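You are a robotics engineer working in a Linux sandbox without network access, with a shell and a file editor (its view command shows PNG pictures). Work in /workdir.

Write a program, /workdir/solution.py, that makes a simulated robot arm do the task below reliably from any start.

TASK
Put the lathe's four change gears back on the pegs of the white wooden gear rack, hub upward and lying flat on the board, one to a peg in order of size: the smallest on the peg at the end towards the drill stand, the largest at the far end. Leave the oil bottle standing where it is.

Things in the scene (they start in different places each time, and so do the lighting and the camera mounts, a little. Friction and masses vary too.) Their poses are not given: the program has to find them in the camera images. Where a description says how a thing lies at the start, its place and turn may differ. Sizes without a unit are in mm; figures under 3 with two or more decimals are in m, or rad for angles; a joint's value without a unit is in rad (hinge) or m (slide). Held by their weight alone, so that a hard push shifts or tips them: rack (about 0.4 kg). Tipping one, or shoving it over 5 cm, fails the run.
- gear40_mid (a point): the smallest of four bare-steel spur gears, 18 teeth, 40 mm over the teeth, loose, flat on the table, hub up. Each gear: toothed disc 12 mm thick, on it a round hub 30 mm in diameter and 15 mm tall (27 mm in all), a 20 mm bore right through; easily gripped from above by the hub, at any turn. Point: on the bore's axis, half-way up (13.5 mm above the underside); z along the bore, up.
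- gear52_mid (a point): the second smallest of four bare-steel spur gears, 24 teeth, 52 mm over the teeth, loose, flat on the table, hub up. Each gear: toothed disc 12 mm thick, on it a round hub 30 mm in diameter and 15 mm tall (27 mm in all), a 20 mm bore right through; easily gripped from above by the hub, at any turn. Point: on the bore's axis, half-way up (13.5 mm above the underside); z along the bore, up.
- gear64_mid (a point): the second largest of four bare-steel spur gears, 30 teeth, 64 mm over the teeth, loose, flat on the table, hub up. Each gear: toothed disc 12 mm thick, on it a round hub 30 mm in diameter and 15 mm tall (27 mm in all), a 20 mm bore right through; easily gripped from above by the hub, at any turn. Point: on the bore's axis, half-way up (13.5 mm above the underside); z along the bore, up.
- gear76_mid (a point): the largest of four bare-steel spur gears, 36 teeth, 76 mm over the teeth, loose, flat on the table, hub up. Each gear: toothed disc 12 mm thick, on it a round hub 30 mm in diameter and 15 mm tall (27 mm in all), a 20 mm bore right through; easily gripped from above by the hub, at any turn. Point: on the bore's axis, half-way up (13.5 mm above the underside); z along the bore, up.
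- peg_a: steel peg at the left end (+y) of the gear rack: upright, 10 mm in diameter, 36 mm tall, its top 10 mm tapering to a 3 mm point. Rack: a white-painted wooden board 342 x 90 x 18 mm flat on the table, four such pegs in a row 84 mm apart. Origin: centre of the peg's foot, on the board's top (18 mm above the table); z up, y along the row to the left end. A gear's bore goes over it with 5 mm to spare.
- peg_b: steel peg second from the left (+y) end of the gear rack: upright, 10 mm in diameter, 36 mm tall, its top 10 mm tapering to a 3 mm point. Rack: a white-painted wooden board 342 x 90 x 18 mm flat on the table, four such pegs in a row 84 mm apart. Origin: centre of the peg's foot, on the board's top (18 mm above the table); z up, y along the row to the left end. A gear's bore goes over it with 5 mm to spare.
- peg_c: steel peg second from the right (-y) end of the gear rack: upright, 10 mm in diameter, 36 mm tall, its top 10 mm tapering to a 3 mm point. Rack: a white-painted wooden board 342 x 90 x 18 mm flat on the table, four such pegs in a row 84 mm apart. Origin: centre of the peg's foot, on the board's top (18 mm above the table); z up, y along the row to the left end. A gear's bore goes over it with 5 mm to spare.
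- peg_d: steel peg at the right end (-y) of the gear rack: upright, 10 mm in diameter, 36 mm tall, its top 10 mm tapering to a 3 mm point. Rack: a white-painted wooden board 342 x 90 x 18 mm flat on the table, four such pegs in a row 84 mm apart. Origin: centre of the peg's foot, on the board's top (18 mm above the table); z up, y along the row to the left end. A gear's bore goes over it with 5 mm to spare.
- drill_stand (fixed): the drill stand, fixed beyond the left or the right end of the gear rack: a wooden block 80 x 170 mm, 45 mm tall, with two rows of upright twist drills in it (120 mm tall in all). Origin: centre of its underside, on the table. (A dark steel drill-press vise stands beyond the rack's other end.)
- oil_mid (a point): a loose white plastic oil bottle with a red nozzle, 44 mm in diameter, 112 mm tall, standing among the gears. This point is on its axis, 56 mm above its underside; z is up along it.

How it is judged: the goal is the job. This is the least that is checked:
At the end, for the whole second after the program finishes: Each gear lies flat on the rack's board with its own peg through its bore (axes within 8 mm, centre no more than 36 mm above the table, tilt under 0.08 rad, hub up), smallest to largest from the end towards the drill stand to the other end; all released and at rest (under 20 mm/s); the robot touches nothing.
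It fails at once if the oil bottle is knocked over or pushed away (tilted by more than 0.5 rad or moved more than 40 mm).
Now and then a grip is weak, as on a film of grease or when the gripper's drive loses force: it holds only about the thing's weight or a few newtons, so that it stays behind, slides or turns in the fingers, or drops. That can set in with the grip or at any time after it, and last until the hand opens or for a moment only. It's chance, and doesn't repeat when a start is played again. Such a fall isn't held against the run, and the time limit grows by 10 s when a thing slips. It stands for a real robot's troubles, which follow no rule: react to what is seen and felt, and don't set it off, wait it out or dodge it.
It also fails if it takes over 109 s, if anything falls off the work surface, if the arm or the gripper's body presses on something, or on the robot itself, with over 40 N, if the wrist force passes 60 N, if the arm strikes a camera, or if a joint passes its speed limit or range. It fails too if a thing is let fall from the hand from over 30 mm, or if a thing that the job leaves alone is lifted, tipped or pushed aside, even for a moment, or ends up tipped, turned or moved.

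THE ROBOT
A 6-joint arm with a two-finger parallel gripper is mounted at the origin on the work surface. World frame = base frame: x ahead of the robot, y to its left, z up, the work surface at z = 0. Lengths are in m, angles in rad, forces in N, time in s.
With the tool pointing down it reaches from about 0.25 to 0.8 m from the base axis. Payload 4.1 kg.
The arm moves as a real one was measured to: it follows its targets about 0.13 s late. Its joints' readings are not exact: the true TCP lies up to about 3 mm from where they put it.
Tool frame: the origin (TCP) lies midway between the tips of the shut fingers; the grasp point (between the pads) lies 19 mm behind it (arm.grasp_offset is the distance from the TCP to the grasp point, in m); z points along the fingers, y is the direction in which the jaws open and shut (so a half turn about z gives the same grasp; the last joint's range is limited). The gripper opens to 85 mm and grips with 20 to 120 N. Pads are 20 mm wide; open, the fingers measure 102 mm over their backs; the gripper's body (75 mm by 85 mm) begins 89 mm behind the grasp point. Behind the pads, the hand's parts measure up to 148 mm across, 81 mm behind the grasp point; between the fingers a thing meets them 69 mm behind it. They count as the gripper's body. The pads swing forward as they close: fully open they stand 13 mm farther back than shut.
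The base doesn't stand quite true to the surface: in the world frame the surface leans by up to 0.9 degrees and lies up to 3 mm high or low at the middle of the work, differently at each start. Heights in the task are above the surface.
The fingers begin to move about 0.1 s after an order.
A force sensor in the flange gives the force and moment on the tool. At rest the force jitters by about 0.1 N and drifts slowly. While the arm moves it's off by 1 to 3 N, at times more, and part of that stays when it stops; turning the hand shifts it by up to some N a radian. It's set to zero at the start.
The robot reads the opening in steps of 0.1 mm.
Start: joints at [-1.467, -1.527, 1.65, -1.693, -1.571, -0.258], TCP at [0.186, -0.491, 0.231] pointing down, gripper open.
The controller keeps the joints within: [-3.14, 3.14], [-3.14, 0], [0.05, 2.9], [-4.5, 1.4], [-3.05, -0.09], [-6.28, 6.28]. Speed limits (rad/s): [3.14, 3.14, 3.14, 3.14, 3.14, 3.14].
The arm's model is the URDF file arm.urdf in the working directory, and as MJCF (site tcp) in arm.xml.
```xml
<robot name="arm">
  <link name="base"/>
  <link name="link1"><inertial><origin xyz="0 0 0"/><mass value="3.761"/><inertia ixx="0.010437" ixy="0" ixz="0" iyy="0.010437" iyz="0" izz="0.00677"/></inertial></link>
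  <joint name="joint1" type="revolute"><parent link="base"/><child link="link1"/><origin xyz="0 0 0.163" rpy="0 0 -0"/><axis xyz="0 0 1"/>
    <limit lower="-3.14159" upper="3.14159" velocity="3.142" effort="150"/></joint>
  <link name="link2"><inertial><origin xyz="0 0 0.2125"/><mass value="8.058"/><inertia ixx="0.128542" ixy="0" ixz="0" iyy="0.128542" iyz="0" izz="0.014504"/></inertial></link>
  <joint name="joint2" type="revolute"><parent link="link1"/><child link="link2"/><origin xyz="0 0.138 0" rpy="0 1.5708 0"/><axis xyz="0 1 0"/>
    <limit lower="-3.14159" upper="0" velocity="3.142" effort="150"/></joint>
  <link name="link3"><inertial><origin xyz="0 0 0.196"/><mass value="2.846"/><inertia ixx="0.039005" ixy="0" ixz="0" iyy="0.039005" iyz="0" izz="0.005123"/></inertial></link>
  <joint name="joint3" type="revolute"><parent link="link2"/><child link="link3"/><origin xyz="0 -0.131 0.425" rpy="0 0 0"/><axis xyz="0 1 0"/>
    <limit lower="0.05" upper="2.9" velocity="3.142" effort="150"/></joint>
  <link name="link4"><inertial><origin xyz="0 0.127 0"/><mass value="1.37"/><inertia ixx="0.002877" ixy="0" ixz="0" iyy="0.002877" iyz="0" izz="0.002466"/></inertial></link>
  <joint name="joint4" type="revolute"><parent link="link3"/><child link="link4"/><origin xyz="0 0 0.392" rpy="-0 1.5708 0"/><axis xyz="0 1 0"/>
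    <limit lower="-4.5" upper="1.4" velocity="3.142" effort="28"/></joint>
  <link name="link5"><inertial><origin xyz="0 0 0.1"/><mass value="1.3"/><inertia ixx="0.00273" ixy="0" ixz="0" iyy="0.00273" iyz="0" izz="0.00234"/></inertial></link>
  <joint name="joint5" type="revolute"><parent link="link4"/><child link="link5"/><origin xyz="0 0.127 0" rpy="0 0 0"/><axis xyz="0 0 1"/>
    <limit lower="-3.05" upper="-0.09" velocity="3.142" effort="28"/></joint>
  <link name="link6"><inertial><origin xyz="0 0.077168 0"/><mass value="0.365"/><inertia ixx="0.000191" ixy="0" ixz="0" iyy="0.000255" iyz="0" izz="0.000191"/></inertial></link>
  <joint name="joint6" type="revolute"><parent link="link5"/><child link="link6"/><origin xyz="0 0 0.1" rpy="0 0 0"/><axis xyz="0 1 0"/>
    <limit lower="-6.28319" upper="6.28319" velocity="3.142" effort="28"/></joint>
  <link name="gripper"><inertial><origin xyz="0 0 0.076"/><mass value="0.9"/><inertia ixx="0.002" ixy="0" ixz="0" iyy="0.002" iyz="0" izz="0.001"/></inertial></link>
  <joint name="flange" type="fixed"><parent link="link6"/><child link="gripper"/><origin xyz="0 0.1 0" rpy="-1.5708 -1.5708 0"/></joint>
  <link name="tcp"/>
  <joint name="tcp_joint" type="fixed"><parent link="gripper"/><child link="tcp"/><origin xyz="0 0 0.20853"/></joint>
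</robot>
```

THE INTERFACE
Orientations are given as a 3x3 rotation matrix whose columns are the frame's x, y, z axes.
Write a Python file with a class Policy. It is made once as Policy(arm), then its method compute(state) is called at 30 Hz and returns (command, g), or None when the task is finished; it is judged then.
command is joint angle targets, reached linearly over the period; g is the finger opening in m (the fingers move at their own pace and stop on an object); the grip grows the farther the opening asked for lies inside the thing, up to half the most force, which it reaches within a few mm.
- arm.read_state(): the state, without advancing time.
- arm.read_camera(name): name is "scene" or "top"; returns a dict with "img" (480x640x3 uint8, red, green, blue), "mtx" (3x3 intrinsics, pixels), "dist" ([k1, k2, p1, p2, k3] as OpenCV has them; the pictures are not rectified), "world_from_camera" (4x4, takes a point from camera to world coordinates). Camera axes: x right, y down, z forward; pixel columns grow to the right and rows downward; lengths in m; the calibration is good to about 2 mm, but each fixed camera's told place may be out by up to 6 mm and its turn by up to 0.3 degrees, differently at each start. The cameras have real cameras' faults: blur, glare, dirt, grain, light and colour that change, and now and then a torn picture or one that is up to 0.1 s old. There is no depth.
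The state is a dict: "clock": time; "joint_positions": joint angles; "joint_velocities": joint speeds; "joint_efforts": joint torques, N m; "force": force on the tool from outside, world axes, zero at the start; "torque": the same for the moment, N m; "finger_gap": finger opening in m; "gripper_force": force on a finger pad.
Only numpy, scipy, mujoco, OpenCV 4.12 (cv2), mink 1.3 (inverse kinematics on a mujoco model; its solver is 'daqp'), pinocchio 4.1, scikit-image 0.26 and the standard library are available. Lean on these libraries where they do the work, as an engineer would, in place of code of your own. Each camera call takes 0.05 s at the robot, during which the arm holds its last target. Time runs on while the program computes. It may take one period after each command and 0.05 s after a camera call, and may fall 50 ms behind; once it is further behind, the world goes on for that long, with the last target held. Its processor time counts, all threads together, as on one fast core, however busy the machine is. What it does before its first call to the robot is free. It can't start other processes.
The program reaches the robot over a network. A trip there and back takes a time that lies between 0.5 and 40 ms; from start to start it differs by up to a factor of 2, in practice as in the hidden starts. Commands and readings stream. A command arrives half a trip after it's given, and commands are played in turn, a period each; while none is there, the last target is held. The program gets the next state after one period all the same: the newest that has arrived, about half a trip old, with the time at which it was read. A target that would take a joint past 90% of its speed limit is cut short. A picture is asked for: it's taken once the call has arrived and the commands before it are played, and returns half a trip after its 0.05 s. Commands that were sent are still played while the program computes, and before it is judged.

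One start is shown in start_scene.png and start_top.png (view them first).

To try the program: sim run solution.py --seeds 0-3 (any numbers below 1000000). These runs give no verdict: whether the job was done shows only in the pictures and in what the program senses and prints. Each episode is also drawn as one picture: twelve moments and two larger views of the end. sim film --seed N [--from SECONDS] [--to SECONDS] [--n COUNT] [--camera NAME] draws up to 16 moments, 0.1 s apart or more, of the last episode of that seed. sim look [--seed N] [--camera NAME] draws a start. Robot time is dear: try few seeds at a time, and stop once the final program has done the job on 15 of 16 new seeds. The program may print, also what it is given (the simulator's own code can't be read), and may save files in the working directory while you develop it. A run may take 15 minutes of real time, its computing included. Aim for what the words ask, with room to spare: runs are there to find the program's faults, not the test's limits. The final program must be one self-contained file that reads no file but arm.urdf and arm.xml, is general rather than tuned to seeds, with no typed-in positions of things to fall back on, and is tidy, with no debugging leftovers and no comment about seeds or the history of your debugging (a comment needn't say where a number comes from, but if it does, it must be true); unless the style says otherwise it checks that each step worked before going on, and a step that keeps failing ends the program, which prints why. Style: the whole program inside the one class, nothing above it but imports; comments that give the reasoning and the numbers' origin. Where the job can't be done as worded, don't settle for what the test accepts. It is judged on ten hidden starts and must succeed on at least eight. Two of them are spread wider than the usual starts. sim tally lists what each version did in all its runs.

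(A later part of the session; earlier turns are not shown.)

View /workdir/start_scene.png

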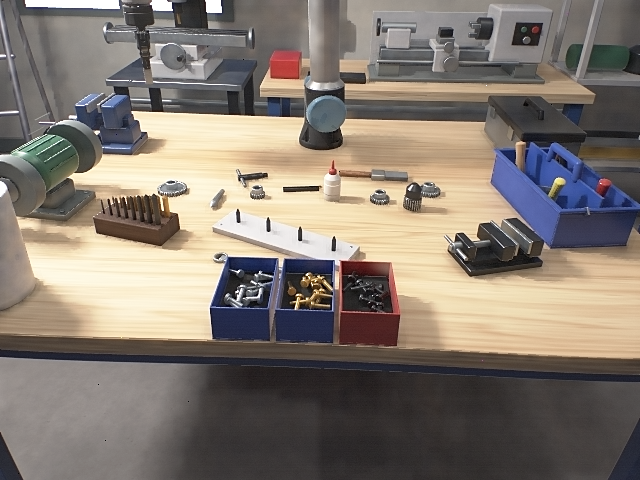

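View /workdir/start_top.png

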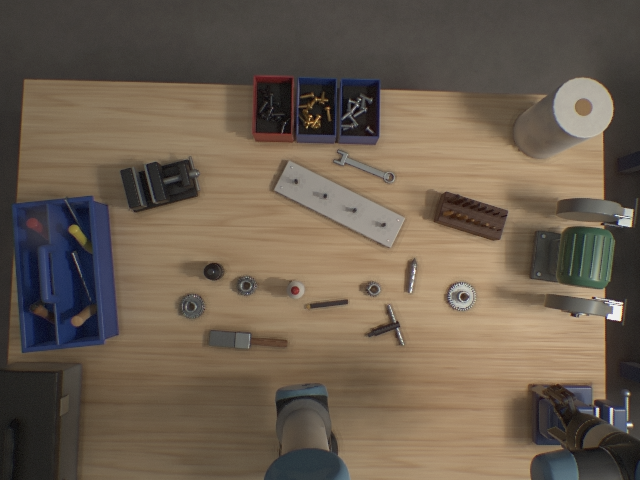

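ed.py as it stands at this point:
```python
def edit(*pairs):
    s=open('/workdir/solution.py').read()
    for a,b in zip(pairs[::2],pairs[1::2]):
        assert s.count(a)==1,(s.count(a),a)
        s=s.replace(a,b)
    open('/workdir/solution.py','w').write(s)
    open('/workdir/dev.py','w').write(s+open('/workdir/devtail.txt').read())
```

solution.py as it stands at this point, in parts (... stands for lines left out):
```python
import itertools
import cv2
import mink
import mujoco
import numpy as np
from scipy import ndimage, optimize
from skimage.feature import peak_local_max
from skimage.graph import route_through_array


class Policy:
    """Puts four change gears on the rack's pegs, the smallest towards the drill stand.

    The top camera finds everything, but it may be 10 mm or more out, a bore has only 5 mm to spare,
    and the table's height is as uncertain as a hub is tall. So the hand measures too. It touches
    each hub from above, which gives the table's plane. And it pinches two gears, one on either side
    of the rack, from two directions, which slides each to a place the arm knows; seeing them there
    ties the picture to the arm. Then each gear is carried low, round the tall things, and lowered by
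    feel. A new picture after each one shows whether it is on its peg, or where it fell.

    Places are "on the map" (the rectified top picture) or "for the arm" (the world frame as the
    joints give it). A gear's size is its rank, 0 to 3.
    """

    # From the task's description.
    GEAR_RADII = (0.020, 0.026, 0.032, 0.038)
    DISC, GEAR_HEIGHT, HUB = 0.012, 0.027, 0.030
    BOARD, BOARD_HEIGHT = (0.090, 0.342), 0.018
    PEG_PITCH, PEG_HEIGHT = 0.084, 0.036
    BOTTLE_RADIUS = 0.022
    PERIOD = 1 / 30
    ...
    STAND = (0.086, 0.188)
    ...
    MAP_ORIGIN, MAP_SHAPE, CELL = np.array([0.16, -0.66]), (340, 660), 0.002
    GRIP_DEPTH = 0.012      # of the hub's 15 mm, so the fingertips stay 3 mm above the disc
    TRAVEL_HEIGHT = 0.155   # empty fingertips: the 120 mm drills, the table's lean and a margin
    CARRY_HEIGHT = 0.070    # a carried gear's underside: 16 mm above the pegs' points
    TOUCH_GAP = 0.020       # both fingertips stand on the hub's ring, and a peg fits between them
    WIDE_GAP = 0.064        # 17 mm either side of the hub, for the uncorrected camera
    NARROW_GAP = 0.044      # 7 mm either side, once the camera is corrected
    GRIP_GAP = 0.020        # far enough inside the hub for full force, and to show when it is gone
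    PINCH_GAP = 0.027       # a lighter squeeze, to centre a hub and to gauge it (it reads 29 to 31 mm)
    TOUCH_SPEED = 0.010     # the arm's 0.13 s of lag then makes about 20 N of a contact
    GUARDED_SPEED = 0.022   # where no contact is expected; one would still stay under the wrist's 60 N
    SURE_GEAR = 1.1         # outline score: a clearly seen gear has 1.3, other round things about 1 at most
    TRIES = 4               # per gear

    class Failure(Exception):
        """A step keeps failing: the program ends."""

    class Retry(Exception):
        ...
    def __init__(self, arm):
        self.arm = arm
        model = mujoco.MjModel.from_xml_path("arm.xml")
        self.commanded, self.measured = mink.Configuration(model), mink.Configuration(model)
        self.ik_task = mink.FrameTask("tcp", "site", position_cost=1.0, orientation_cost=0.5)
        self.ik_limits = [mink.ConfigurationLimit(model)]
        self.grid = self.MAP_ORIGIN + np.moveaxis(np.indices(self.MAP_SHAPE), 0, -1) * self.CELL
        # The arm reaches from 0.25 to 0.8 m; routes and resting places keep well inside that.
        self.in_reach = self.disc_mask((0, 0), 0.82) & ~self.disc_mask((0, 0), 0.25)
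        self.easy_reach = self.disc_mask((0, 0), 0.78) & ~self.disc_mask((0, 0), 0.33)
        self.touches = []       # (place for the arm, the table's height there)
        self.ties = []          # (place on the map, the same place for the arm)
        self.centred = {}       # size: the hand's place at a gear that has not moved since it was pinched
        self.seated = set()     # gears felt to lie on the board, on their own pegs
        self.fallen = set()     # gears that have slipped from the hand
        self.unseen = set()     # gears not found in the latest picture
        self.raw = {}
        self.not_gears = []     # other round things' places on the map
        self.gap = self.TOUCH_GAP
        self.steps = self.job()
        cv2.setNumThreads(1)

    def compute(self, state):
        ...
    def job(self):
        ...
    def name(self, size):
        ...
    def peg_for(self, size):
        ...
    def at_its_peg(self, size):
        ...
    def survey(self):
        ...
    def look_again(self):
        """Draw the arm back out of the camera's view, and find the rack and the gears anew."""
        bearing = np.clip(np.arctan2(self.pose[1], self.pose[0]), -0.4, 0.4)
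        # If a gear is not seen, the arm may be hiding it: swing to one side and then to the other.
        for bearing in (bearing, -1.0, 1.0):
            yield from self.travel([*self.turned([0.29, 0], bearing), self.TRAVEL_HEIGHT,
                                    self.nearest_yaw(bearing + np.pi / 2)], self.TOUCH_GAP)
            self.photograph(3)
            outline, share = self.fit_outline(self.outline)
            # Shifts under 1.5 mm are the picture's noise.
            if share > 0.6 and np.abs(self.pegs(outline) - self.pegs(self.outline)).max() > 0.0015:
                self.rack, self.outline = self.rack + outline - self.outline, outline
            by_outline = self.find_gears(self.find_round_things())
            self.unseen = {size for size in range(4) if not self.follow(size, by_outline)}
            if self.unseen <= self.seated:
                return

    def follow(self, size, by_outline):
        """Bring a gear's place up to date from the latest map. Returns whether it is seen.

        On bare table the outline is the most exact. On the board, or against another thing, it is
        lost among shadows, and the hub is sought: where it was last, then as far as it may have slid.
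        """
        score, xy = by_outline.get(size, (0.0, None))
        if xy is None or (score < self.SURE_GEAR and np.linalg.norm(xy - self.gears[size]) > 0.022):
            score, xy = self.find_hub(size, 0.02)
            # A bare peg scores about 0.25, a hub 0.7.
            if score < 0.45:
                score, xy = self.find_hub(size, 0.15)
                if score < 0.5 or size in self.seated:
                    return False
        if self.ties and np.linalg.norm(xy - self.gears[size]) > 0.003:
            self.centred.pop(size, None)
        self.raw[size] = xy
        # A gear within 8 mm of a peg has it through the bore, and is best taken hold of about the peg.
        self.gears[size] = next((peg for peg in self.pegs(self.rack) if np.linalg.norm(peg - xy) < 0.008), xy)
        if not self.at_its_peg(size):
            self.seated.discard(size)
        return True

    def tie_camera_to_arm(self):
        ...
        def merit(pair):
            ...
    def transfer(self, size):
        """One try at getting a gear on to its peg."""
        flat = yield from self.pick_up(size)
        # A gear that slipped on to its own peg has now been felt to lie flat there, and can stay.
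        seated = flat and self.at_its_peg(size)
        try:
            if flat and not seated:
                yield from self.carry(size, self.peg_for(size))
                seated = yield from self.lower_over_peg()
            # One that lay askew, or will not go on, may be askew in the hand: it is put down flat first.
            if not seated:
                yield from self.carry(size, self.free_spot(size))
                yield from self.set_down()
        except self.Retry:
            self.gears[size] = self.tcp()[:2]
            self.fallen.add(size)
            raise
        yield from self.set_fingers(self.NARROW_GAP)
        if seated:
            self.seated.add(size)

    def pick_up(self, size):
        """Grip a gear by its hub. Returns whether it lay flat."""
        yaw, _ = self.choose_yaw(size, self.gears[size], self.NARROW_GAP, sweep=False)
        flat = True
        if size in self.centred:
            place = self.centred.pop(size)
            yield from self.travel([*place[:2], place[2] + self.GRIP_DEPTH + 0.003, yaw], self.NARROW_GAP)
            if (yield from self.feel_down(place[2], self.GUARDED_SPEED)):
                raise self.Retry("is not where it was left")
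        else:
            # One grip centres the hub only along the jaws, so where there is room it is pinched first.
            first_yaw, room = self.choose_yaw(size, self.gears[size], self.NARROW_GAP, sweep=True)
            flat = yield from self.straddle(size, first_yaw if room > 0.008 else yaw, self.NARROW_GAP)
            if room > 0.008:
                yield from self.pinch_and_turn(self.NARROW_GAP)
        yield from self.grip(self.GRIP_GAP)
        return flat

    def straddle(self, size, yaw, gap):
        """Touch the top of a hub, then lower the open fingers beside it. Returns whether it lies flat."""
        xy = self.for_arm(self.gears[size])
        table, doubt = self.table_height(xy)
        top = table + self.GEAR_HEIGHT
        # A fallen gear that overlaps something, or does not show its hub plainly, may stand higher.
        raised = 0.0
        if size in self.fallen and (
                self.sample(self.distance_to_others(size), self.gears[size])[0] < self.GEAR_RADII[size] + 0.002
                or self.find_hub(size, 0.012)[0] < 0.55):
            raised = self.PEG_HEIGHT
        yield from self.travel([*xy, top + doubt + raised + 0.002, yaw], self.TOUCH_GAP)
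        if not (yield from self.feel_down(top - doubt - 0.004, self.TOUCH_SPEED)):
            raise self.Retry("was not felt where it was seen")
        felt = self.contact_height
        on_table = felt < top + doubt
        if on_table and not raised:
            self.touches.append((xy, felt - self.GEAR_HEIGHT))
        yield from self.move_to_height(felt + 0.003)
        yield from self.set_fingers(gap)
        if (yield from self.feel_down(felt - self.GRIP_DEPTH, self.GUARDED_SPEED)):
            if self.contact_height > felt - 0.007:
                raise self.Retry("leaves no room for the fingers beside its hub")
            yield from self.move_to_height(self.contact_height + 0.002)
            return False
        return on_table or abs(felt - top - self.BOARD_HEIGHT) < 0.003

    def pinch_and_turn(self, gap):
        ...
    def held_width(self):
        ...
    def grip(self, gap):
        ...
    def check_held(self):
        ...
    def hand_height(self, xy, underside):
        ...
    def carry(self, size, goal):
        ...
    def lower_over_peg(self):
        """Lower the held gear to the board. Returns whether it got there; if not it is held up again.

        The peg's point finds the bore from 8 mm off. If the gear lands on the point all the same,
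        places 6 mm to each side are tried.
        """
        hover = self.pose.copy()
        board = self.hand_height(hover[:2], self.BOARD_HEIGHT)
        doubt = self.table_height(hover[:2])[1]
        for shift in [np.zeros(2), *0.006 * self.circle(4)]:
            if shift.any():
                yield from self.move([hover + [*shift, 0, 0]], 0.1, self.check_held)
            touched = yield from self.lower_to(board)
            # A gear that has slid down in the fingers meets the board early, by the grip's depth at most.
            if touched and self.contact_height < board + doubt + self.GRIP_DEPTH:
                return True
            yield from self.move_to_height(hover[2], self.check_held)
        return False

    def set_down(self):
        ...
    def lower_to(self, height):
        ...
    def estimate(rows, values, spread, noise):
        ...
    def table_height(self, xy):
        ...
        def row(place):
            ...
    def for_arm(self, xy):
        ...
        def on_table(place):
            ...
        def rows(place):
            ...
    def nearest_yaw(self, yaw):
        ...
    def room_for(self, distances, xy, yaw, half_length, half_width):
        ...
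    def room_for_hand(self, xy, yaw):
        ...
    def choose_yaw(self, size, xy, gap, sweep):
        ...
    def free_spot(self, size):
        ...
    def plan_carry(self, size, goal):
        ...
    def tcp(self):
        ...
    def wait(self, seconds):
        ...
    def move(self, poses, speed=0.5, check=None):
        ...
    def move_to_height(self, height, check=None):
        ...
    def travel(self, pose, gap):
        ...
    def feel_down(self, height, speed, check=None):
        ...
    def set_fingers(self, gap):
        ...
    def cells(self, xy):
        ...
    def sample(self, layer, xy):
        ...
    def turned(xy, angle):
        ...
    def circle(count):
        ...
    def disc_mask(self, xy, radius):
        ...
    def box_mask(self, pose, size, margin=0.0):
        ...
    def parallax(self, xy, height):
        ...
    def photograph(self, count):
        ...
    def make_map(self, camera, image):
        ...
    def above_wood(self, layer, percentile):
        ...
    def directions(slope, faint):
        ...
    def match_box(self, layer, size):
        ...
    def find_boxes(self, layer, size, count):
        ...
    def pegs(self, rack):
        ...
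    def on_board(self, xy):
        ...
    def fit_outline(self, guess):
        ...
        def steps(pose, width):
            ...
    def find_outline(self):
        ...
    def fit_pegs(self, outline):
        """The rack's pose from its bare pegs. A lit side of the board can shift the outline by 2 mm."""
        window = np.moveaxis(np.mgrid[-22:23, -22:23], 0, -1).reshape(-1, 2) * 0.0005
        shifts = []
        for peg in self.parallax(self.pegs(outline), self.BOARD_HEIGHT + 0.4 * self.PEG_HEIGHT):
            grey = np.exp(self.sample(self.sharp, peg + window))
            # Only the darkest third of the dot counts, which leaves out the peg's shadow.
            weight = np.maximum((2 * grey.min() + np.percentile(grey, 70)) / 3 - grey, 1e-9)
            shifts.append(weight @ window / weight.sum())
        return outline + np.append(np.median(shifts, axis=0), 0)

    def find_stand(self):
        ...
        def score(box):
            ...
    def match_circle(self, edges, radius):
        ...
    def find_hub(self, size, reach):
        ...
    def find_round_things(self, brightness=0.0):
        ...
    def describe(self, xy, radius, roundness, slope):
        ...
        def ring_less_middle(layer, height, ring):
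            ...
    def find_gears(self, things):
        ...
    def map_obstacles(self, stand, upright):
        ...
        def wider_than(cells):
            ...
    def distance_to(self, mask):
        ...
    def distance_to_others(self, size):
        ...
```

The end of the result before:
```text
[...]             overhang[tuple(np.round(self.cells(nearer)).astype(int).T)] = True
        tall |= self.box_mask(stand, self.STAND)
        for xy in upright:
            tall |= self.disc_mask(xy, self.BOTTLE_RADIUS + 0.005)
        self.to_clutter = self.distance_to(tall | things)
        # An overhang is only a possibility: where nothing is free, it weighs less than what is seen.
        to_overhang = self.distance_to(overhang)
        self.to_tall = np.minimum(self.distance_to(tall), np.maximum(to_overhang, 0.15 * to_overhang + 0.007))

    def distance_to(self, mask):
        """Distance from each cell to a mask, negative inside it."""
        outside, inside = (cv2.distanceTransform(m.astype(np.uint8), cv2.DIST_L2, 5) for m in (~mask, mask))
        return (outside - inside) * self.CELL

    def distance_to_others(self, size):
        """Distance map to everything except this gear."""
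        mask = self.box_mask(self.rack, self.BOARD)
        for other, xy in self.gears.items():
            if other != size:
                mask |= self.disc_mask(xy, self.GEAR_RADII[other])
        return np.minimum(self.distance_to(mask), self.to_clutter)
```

```bash
cd /workdir; python - <<'E'
from ed import edit
s=open('solution.py').read()
def between(a,b): i=s.index(a); return s[i:s.index(b,i)]
edit("        self.raw = {}\n","","        self.raw[size] = xy\n","",
"            if self.unseen <= self.seated:\n","            if not self.unseen & moved:\n",
"        # If a gear is not seen, the arm may be hiding it: swing to one side and then to the other.\n",
"""        moved = self.fallen - self.seated if self.ties else set(self.centred)
        # If a gear that has moved is not seen, the arm may be hiding it: swing to one side, then the other.
""",
between("        score, xy = by_outline.get(size","        if self.ties and np.linalg"),
'''        score, xy = by_outline.get(size, (0.0, None))
        outlined = xy is not None and (score > self.SURE_GEAR or np.linalg.norm(xy - self.gears[size]) < 0.022)
        if not outlined or size in self.seated:
            score, hub = self.find_hub(size, 0.02)
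            if score < self.SURE_HUB and size in self.fallen - self.seated:
                score, hub = self.find_hub(size, 0.15)
            if score >= self.SURE_HUB:
                xy = hub
            elif not outlined:
                return False
''',
"    TRIES = 4 ","    SURE_HUB = 0.47         # ring score: an upright hub has about 0.7, a bare peg or a tipped gear 0.3 to 0.4\n    TRIES = 4 ",
between("        seated = flat and self.at_its_peg","    def pick_up"),
'''        on_peg = seated = flat and self.at_its_peg(size)
        try:
            if flat and not on_peg:
                yield from self.carry(size, self.peg_for(size))
                on_peg, seated = yield from self.lower_over_peg()
            # One that lay askew, or will not go on, may be askew in the hand: it is put down flat first.
            if not on_peg:
                yield from self.carry(size, self.free_spot(size))
                yield from self.set_down()
        except self.Retry:
            self.gears[size] = self.tcp()[:2]
            self.fallen.add(size)
            raise
        yield from self.set_fingers(self.NARROW_GAP)
        if seated:
            self.seated.add(size)

''',
between('''        """Lower the held gear to the board.''',"        hover = self.pose"),
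'''        """Lower the held gear. Returns whether it is on the peg, and whether it landed at the board's height.

        The peg's point finds the bore from 8 mm off. If the gear lands on the point all the same,
        places 6 mm to each side are tried, and after the last of them it is held up again.
        """
''',
'''            # A gear that has slid down in the fingers meets the board early, by the grip's depth at most.
            if touched and self.contact_height < board + doubt + self.GRIP_DEPTH:
                return True
            yield from self.move_to_height(hover[2], self.check_held)
        return False
''','''            # A gear that has slid or turned in the fingers meets the board early, by the grip's depth
            # at most. It can be let go, but the next try must feel whether it lies flat.
            if touched and self.contact_height < board + doubt + self.GRIP_DEPTH:
                return True, self.contact_height < board + doubt + 0.002
            yield from self.move_to_height(hover[2], self.check_held)
        return False, False
''',
between("        # A fallen gear that overlaps","        if not (yield from self.feel_down(top"),
'''        # A fallen gear that overlaps something, or does not show its hub plainly, may stand higher.
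        seen = self.gears[size]
        doubtful = size in self.fallen and (
            self.sample(self.distance_to_others(size), seen)[0] < self.GEAR_RADII[size] + 0.002
            or self.find_hub(size, 0.012)[0] < 0.55)
        raised = self.PEG_HEIGHT if doubtful or self.on_board(seen) else 0.0
        yield from self.travel([*xy, top + doubt + raised + 0.003, yaw], self.TOUCH_GAP)
''',
'''        on_table = felt < top + doubt
        if on_table and not raised:''','''        if not raised:''',
"return on_table or abs(felt - top - self.BOARD_HEIGHT) < 0.003","return not raised or min(abs(felt - top), abs(felt - top - self.BOARD_HEIGHT)) < max(doubt, 0.003)",
"; one would still stay under the wrist's 60 N",", but the force is watched all the same",
'''And it pinches two gears, one on either side
    of the rack, from two directions, which slides each to a place the arm knows; seeing them there
    ties the picture to the arm. Then each gear is carried low, round the tall things, and lowered by
    feel. A new picture after each one shows whether it is on its peg, or where it fell.''',
'''And it pinches two of the gears from two
    directions, which slides each to a place the arm knows; seeing them there ties the picture to the
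    arm. Then each gear is carried low, round the tall things, and lowered by feel. A new picture after
    each one shows whether it is on its peg, or where it fell. A gear that tips over is not righted.''',
"reaches from 0.25 to 0.8 m","reaches from about 0.25 to 0.8 m",
"The rack's pose from its bare pegs. A lit side of the board can shift the outline by 2 mm.","The rack's pose from its bare pegs, from which the fitted outline can be up to 3 mm off.",
"        self.gap = self.TOUCH_GAP\n        self.steps","        self.contact_height = None\n        self.gap = self.TOUCH_GAP\n        self.steps")
E
awk 'length>120' solution.py; sim run solution.py --seeds 5000-5007 | sed 's/(forces.*limit)//' | grep -v printed
```

```text
seed 5000: ran (81.91 s, 2.62 s of it while the program computed)
  peaks : {'wrist_N': 16.09, 'joint_speed': 0.68}
    24.9 s: the 64 mm gear slipped from the fingers
    Done: all four gears were felt to lie on the board, and 4 are seen on their pegs.
seed 5001: ran (72.93 s, 2.41 s of it while the program computed)
  peaks : {'wrist_N': 19.11, 'joint_speed': 0.65}
    Done: all four gears were felt to lie on the board, and 4 are seen on their pegs.
seed 5002: ran (70.83 s, 2.47 s of it while the program computed)
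  peaks : {'wrist_N': 17.78, 'joint_speed': 0.58}
    Done: all four gears were felt to lie on the board, and 4 are seen on their pegs.
seed 5003: ran (72.66 s, 2.49 s of it while the program computed)
  peaks : {'wrist_N': 15.42, 'joint_speed': 0.59}
    Done: all four gears were felt to lie on the board, and 4 are seen on their pegs.
seed 5004: ran (77.48 s, 2.5 s of it while the program computed)
  peaks : {'wrist_N': 15.01, 'joint_speed': 0.57}
    Done: all four gears were felt to lie on the board, and 4 are seen on their pegs.
seed 5005: ran (85.4 s, 3.43 s of it while the program computed)
  peaks : {'wrist_N': 16.19, 'joint_speed': 0.67}
    60.2 s: the 40 mm gear slipped from the fingers
    68.2 s: the 40 mm gear slipped from the fingers
    Done: all four gears were felt to lie on the board, and 4 are seen on their pegs.
seed 5006: ran (77.88 s, 2.49 s of it while the program computed)
  peaks : {'wrist_N': 18.38, 'joint_speed': 0.66}
    Done: all four gears were felt to lie on the board, and 4 are seen on their pegs.
seed 5007: ran (71.92 s, 2.49 s of it while the program computed)
  peaks : {'wrist_N': 14.64, 'joint_speed': 0.6}
    Done: all four gears were felt to lie on the board, and 4 are seen on their pegs.
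seed 5000 drawn, picture: /workdir/pics/film_50_5000.png
seed 5001 drawn, picture: /workdir/pics/film_50_5001.png
seed 5002 drawn, picture: /workdir/pics/film_50_5002.png
seed 5003 drawn, picture: /workdir/pics/film_50_5003.png
seed 5004 drawn, picture: /workdir/pics/film_50_5004.png
seed 5005 drawn, picture: /workdir/pics/film_50_5005.png
seed 5006 drawn, picture: /workdir/pics/film_50_5006.png
seed 5007 drawn, picture: /workdir/pics/film_50_5007.png
8 run
```

```bash
cd /workdir; sim run solution.py --seeds 5008-5015 | sed 's/(forces.*limit)//' | grep -v -e printed -e drawn; python - <<'E'
import cv2,glob,numpy as np
for k in range(2):
    o=[]
    for s in range(5000+8*k,5008+8*k):
        im=cv2.imread(glob.glob(f'pics/film_*_{s}.png')[0])
        a=cv2.resize(im[65:175,:300],(480,176),interpolation=cv2.INTER_CUBIC); b=cv2.resize(im[805:1025,600:],(480,176),interpolation=cv2.INTER_AREA)
        t=cv2.resize(im[735:1065,70:520],(480,352),interpolation=cv2.INTER_CUBIC); cv2.putText(t,str(s),(5,20),0,.7,(0,255,255),2)
        o.append(np.hstack([np.vstack([a,b]),t]))
    cv2.imwrite(f'm{k}.png',np.vstack([np.hstack(o[i:i+2]) for i in range(0,8,2)]))
E
sim tally
```

View /workdir/m0.png

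View /workdir/m1.png

```text
seed 5008: ran (71.04 s, 2.46 s of it while the program computed)
  peaks : {'wrist_N': 15.78, 'joint_speed': 0.66}
    Done: all four gears were felt to lie on the board, and 4 are seen on their pegs.
seed 5009: ran (73.57 s, 2.42 s of it while the program computed)
  peaks : {'wrist_N': 17.43, 'joint_speed': 0.59}
    Done: all four gears were felt to lie on the board, and 4 are seen on their pegs.
seed 5010: ran (72.63 s, 2.48 s of it while the program computed)
  peaks : {'wrist_N': 19.25, 'joint_speed': 0.57}
    Done: all four gears were felt to lie on the board, and 4 are seen on their pegs.
seed 5011: ran (73.65 s, 2.5 s of it while the program computed)
  peaks : {'wrist_N': 15.74, 'joint_speed': 0.67}
    Done: all four gears were felt to lie on the board, and 4 are seen on their pegs.
seed 5012: ran (84.63 s, 2.97 s of it while the program computed)
  peaks : {'wrist_N': 16.47, 'joint_speed': 0.58}
    23.6 s: the 64 mm gear slipped from the fingers
    30.5 s: the 64 mm gear slipped from the fingers
    Done: all four gears were felt to lie on the board, and 4 are seen on their pegs.
seed 5013: ran (71.88 s, 2.56 s of it while the program computed)
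  peaks : {'wrist_N': 14.51, 'joint_speed': 0.64}
    Done: all four gears were felt to lie on the board, and 4 are seen on their pegs.
seed 5014: ran (70.2 s, 2.58 s of it while the program computed)
  peaks : {'wrist_N': 16.58, 'joint_speed': 0.57}
    Done: all four gears were felt to lie on the board, and 4 are seen on their pegs.
seed 5015: ran (82.32 s, 2.73 s of it while the program computed)
  peaks : {'wrist_N': 20.56, 'joint_speed': 0.67}
    24.9 s: the 52 mm gear slipped from the fingers
    Done: all four gears were felt to lie on the board, and 4 are seen on their pegs.
8 run
version 1, cap.py: 12 runs, on seeds 0-11; peak wrist force 0 N, highest fall 0 mm, largest shift of a thing to be left alone 0 mm
version 2, dev.py: 2 runs, on seeds 0-1; peak wrist force 21 N, highest fall 0 mm, largest shift of a thing to be left alone 0 mm
version 3, dev.py: 4 runs, on seeds 0-3; peak wrist force 77 N, highest fall 0 mm, largest shift of a thing to be left alone 5 mm
version 4, dev.py: 4 runs, on seeds 0-3; peak wrist force 36 N, highest fall 0 mm, largest shift of a thing to be left alone 0 mm
version 5, dev.py: 8 runs, on seeds 4-11; peak wrist force 23 N, highest fall 0 mm, largest shift of a thing to be left alone 0 mm
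version 6, drop.py: 4 runs, on seeds 104-107; peak wrist force 20 N, highest fall 37 mm, largest shift of a thing to be left alone 0 mm
version 7, drop.py: 4 runs, on seeds 119,121,125,141; peak wrist force 60 N, highest fall 40 mm, largest shift of a thing to be left alone 0 mm
version 8, drop.py: 4 runs, on seeds 119,121,125,141; peak wrist force 18 N, highest fall 46 mm, largest shift of a thing to be left alone 0 mm
version 9, solution.py as it stands: 16 runs, on seeds 5000-5015; peak wrist force 21 N, highest fall 0 mm, largest shift of a thing to be left alone 0 mm
```

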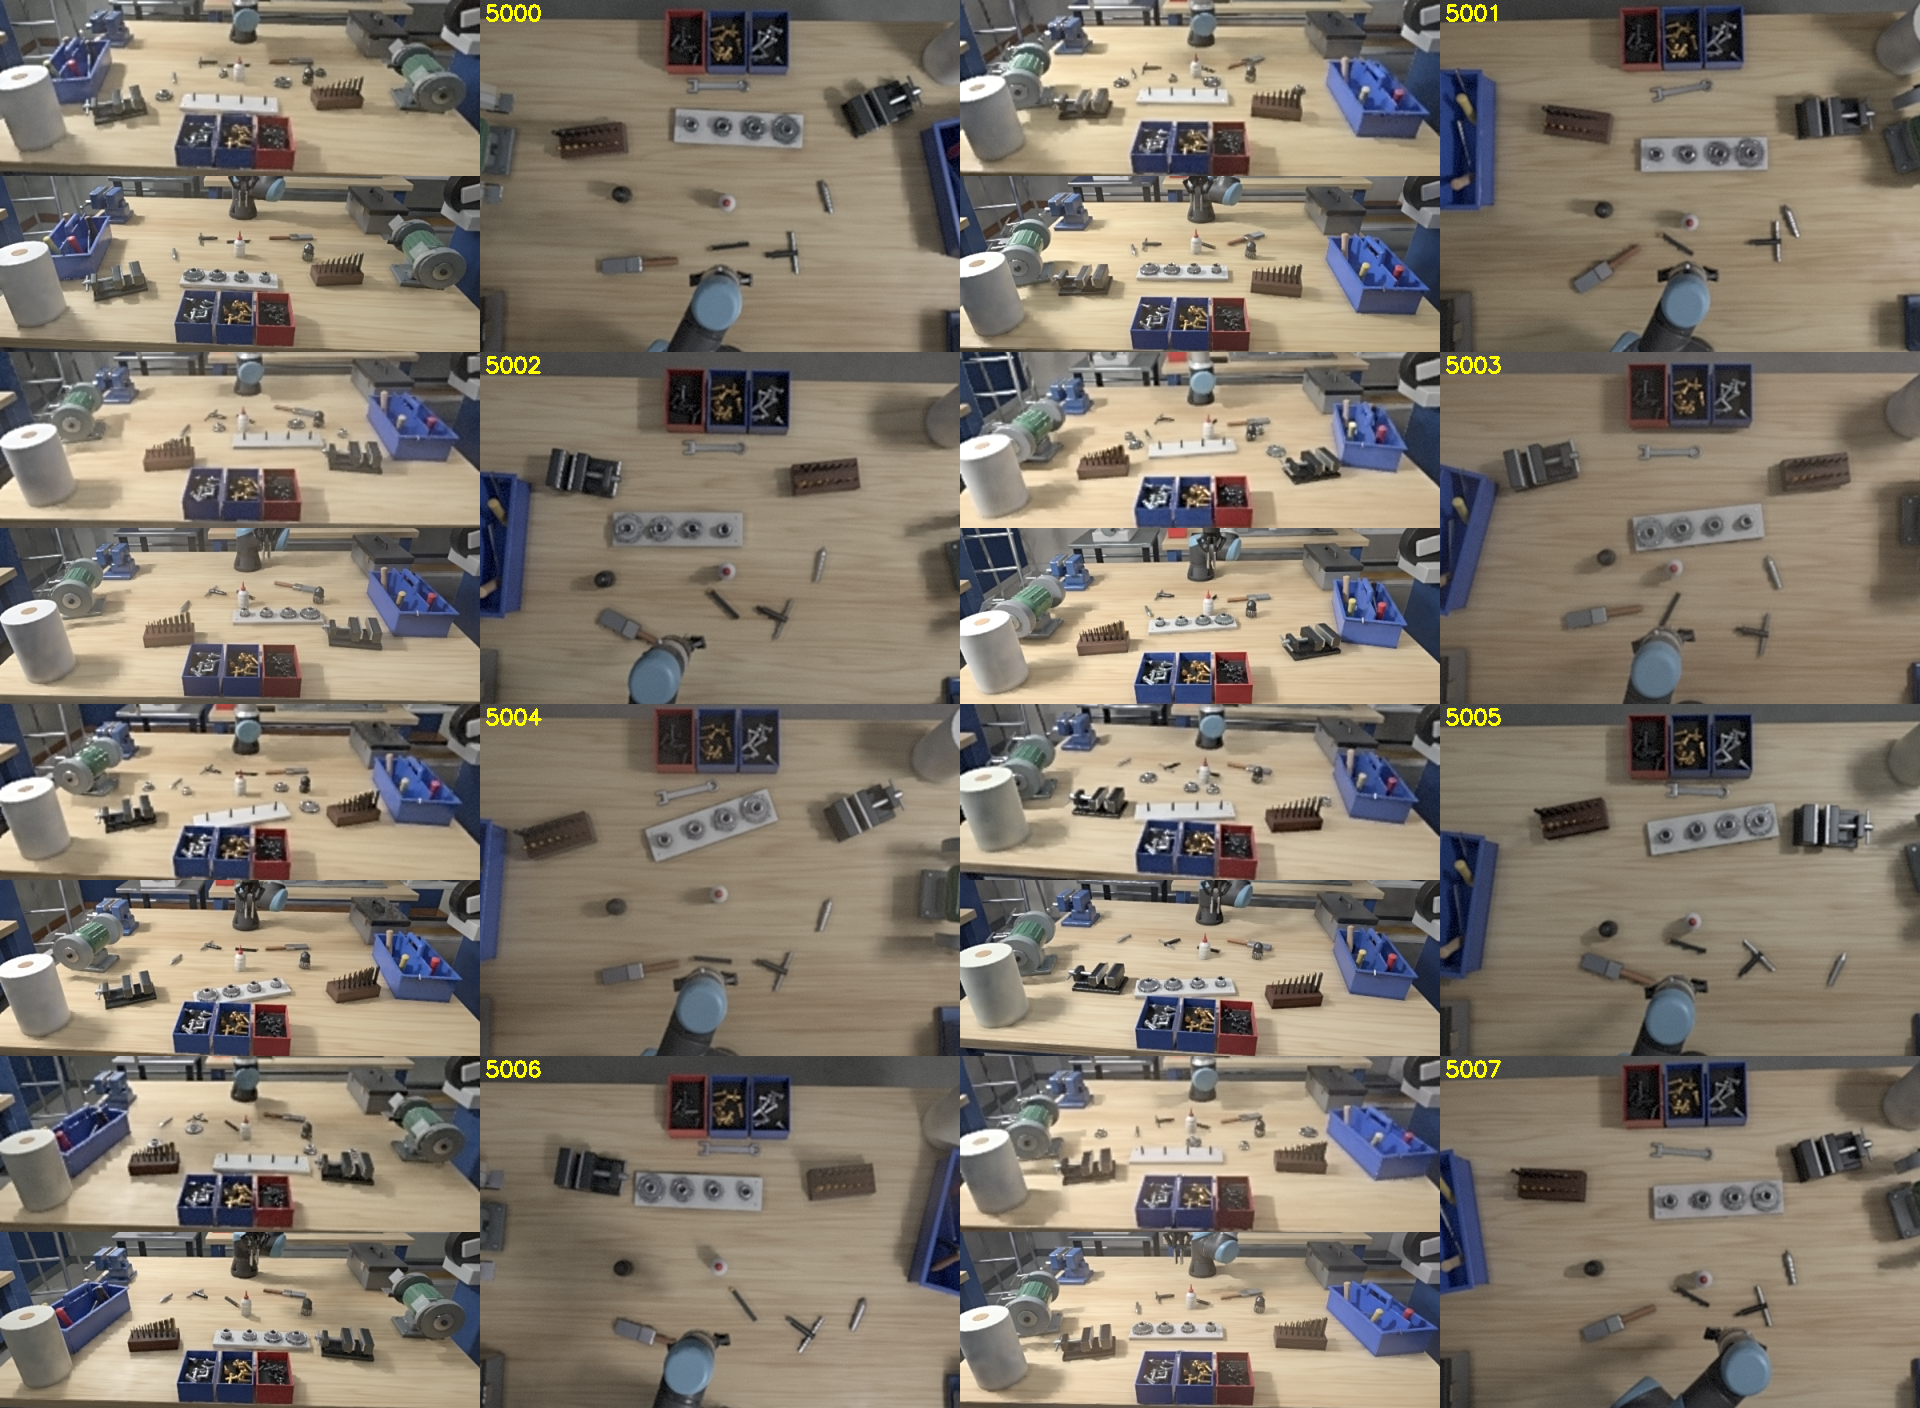

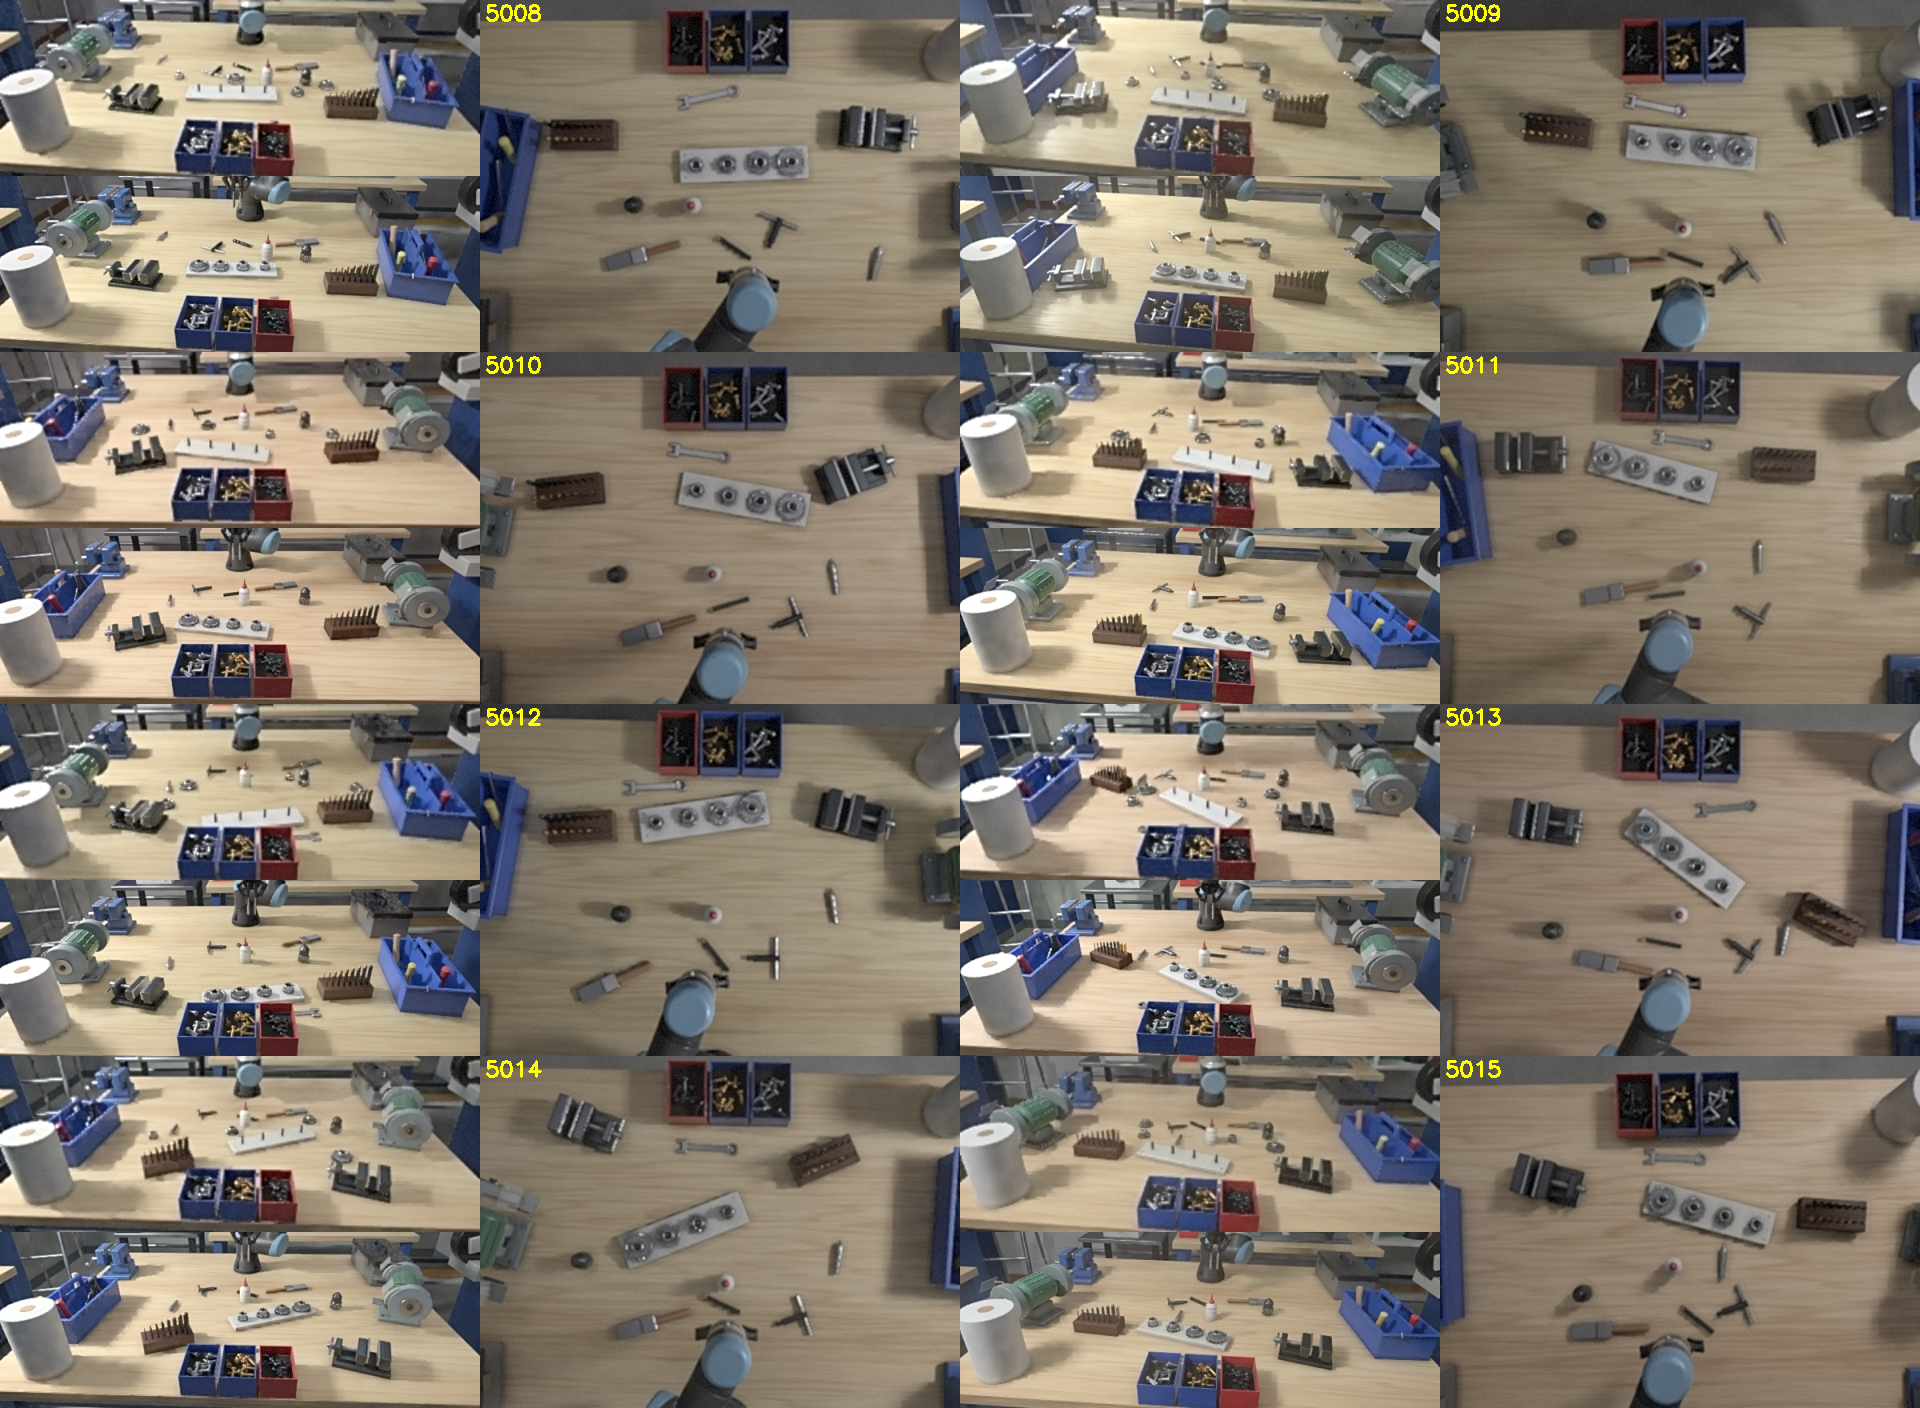

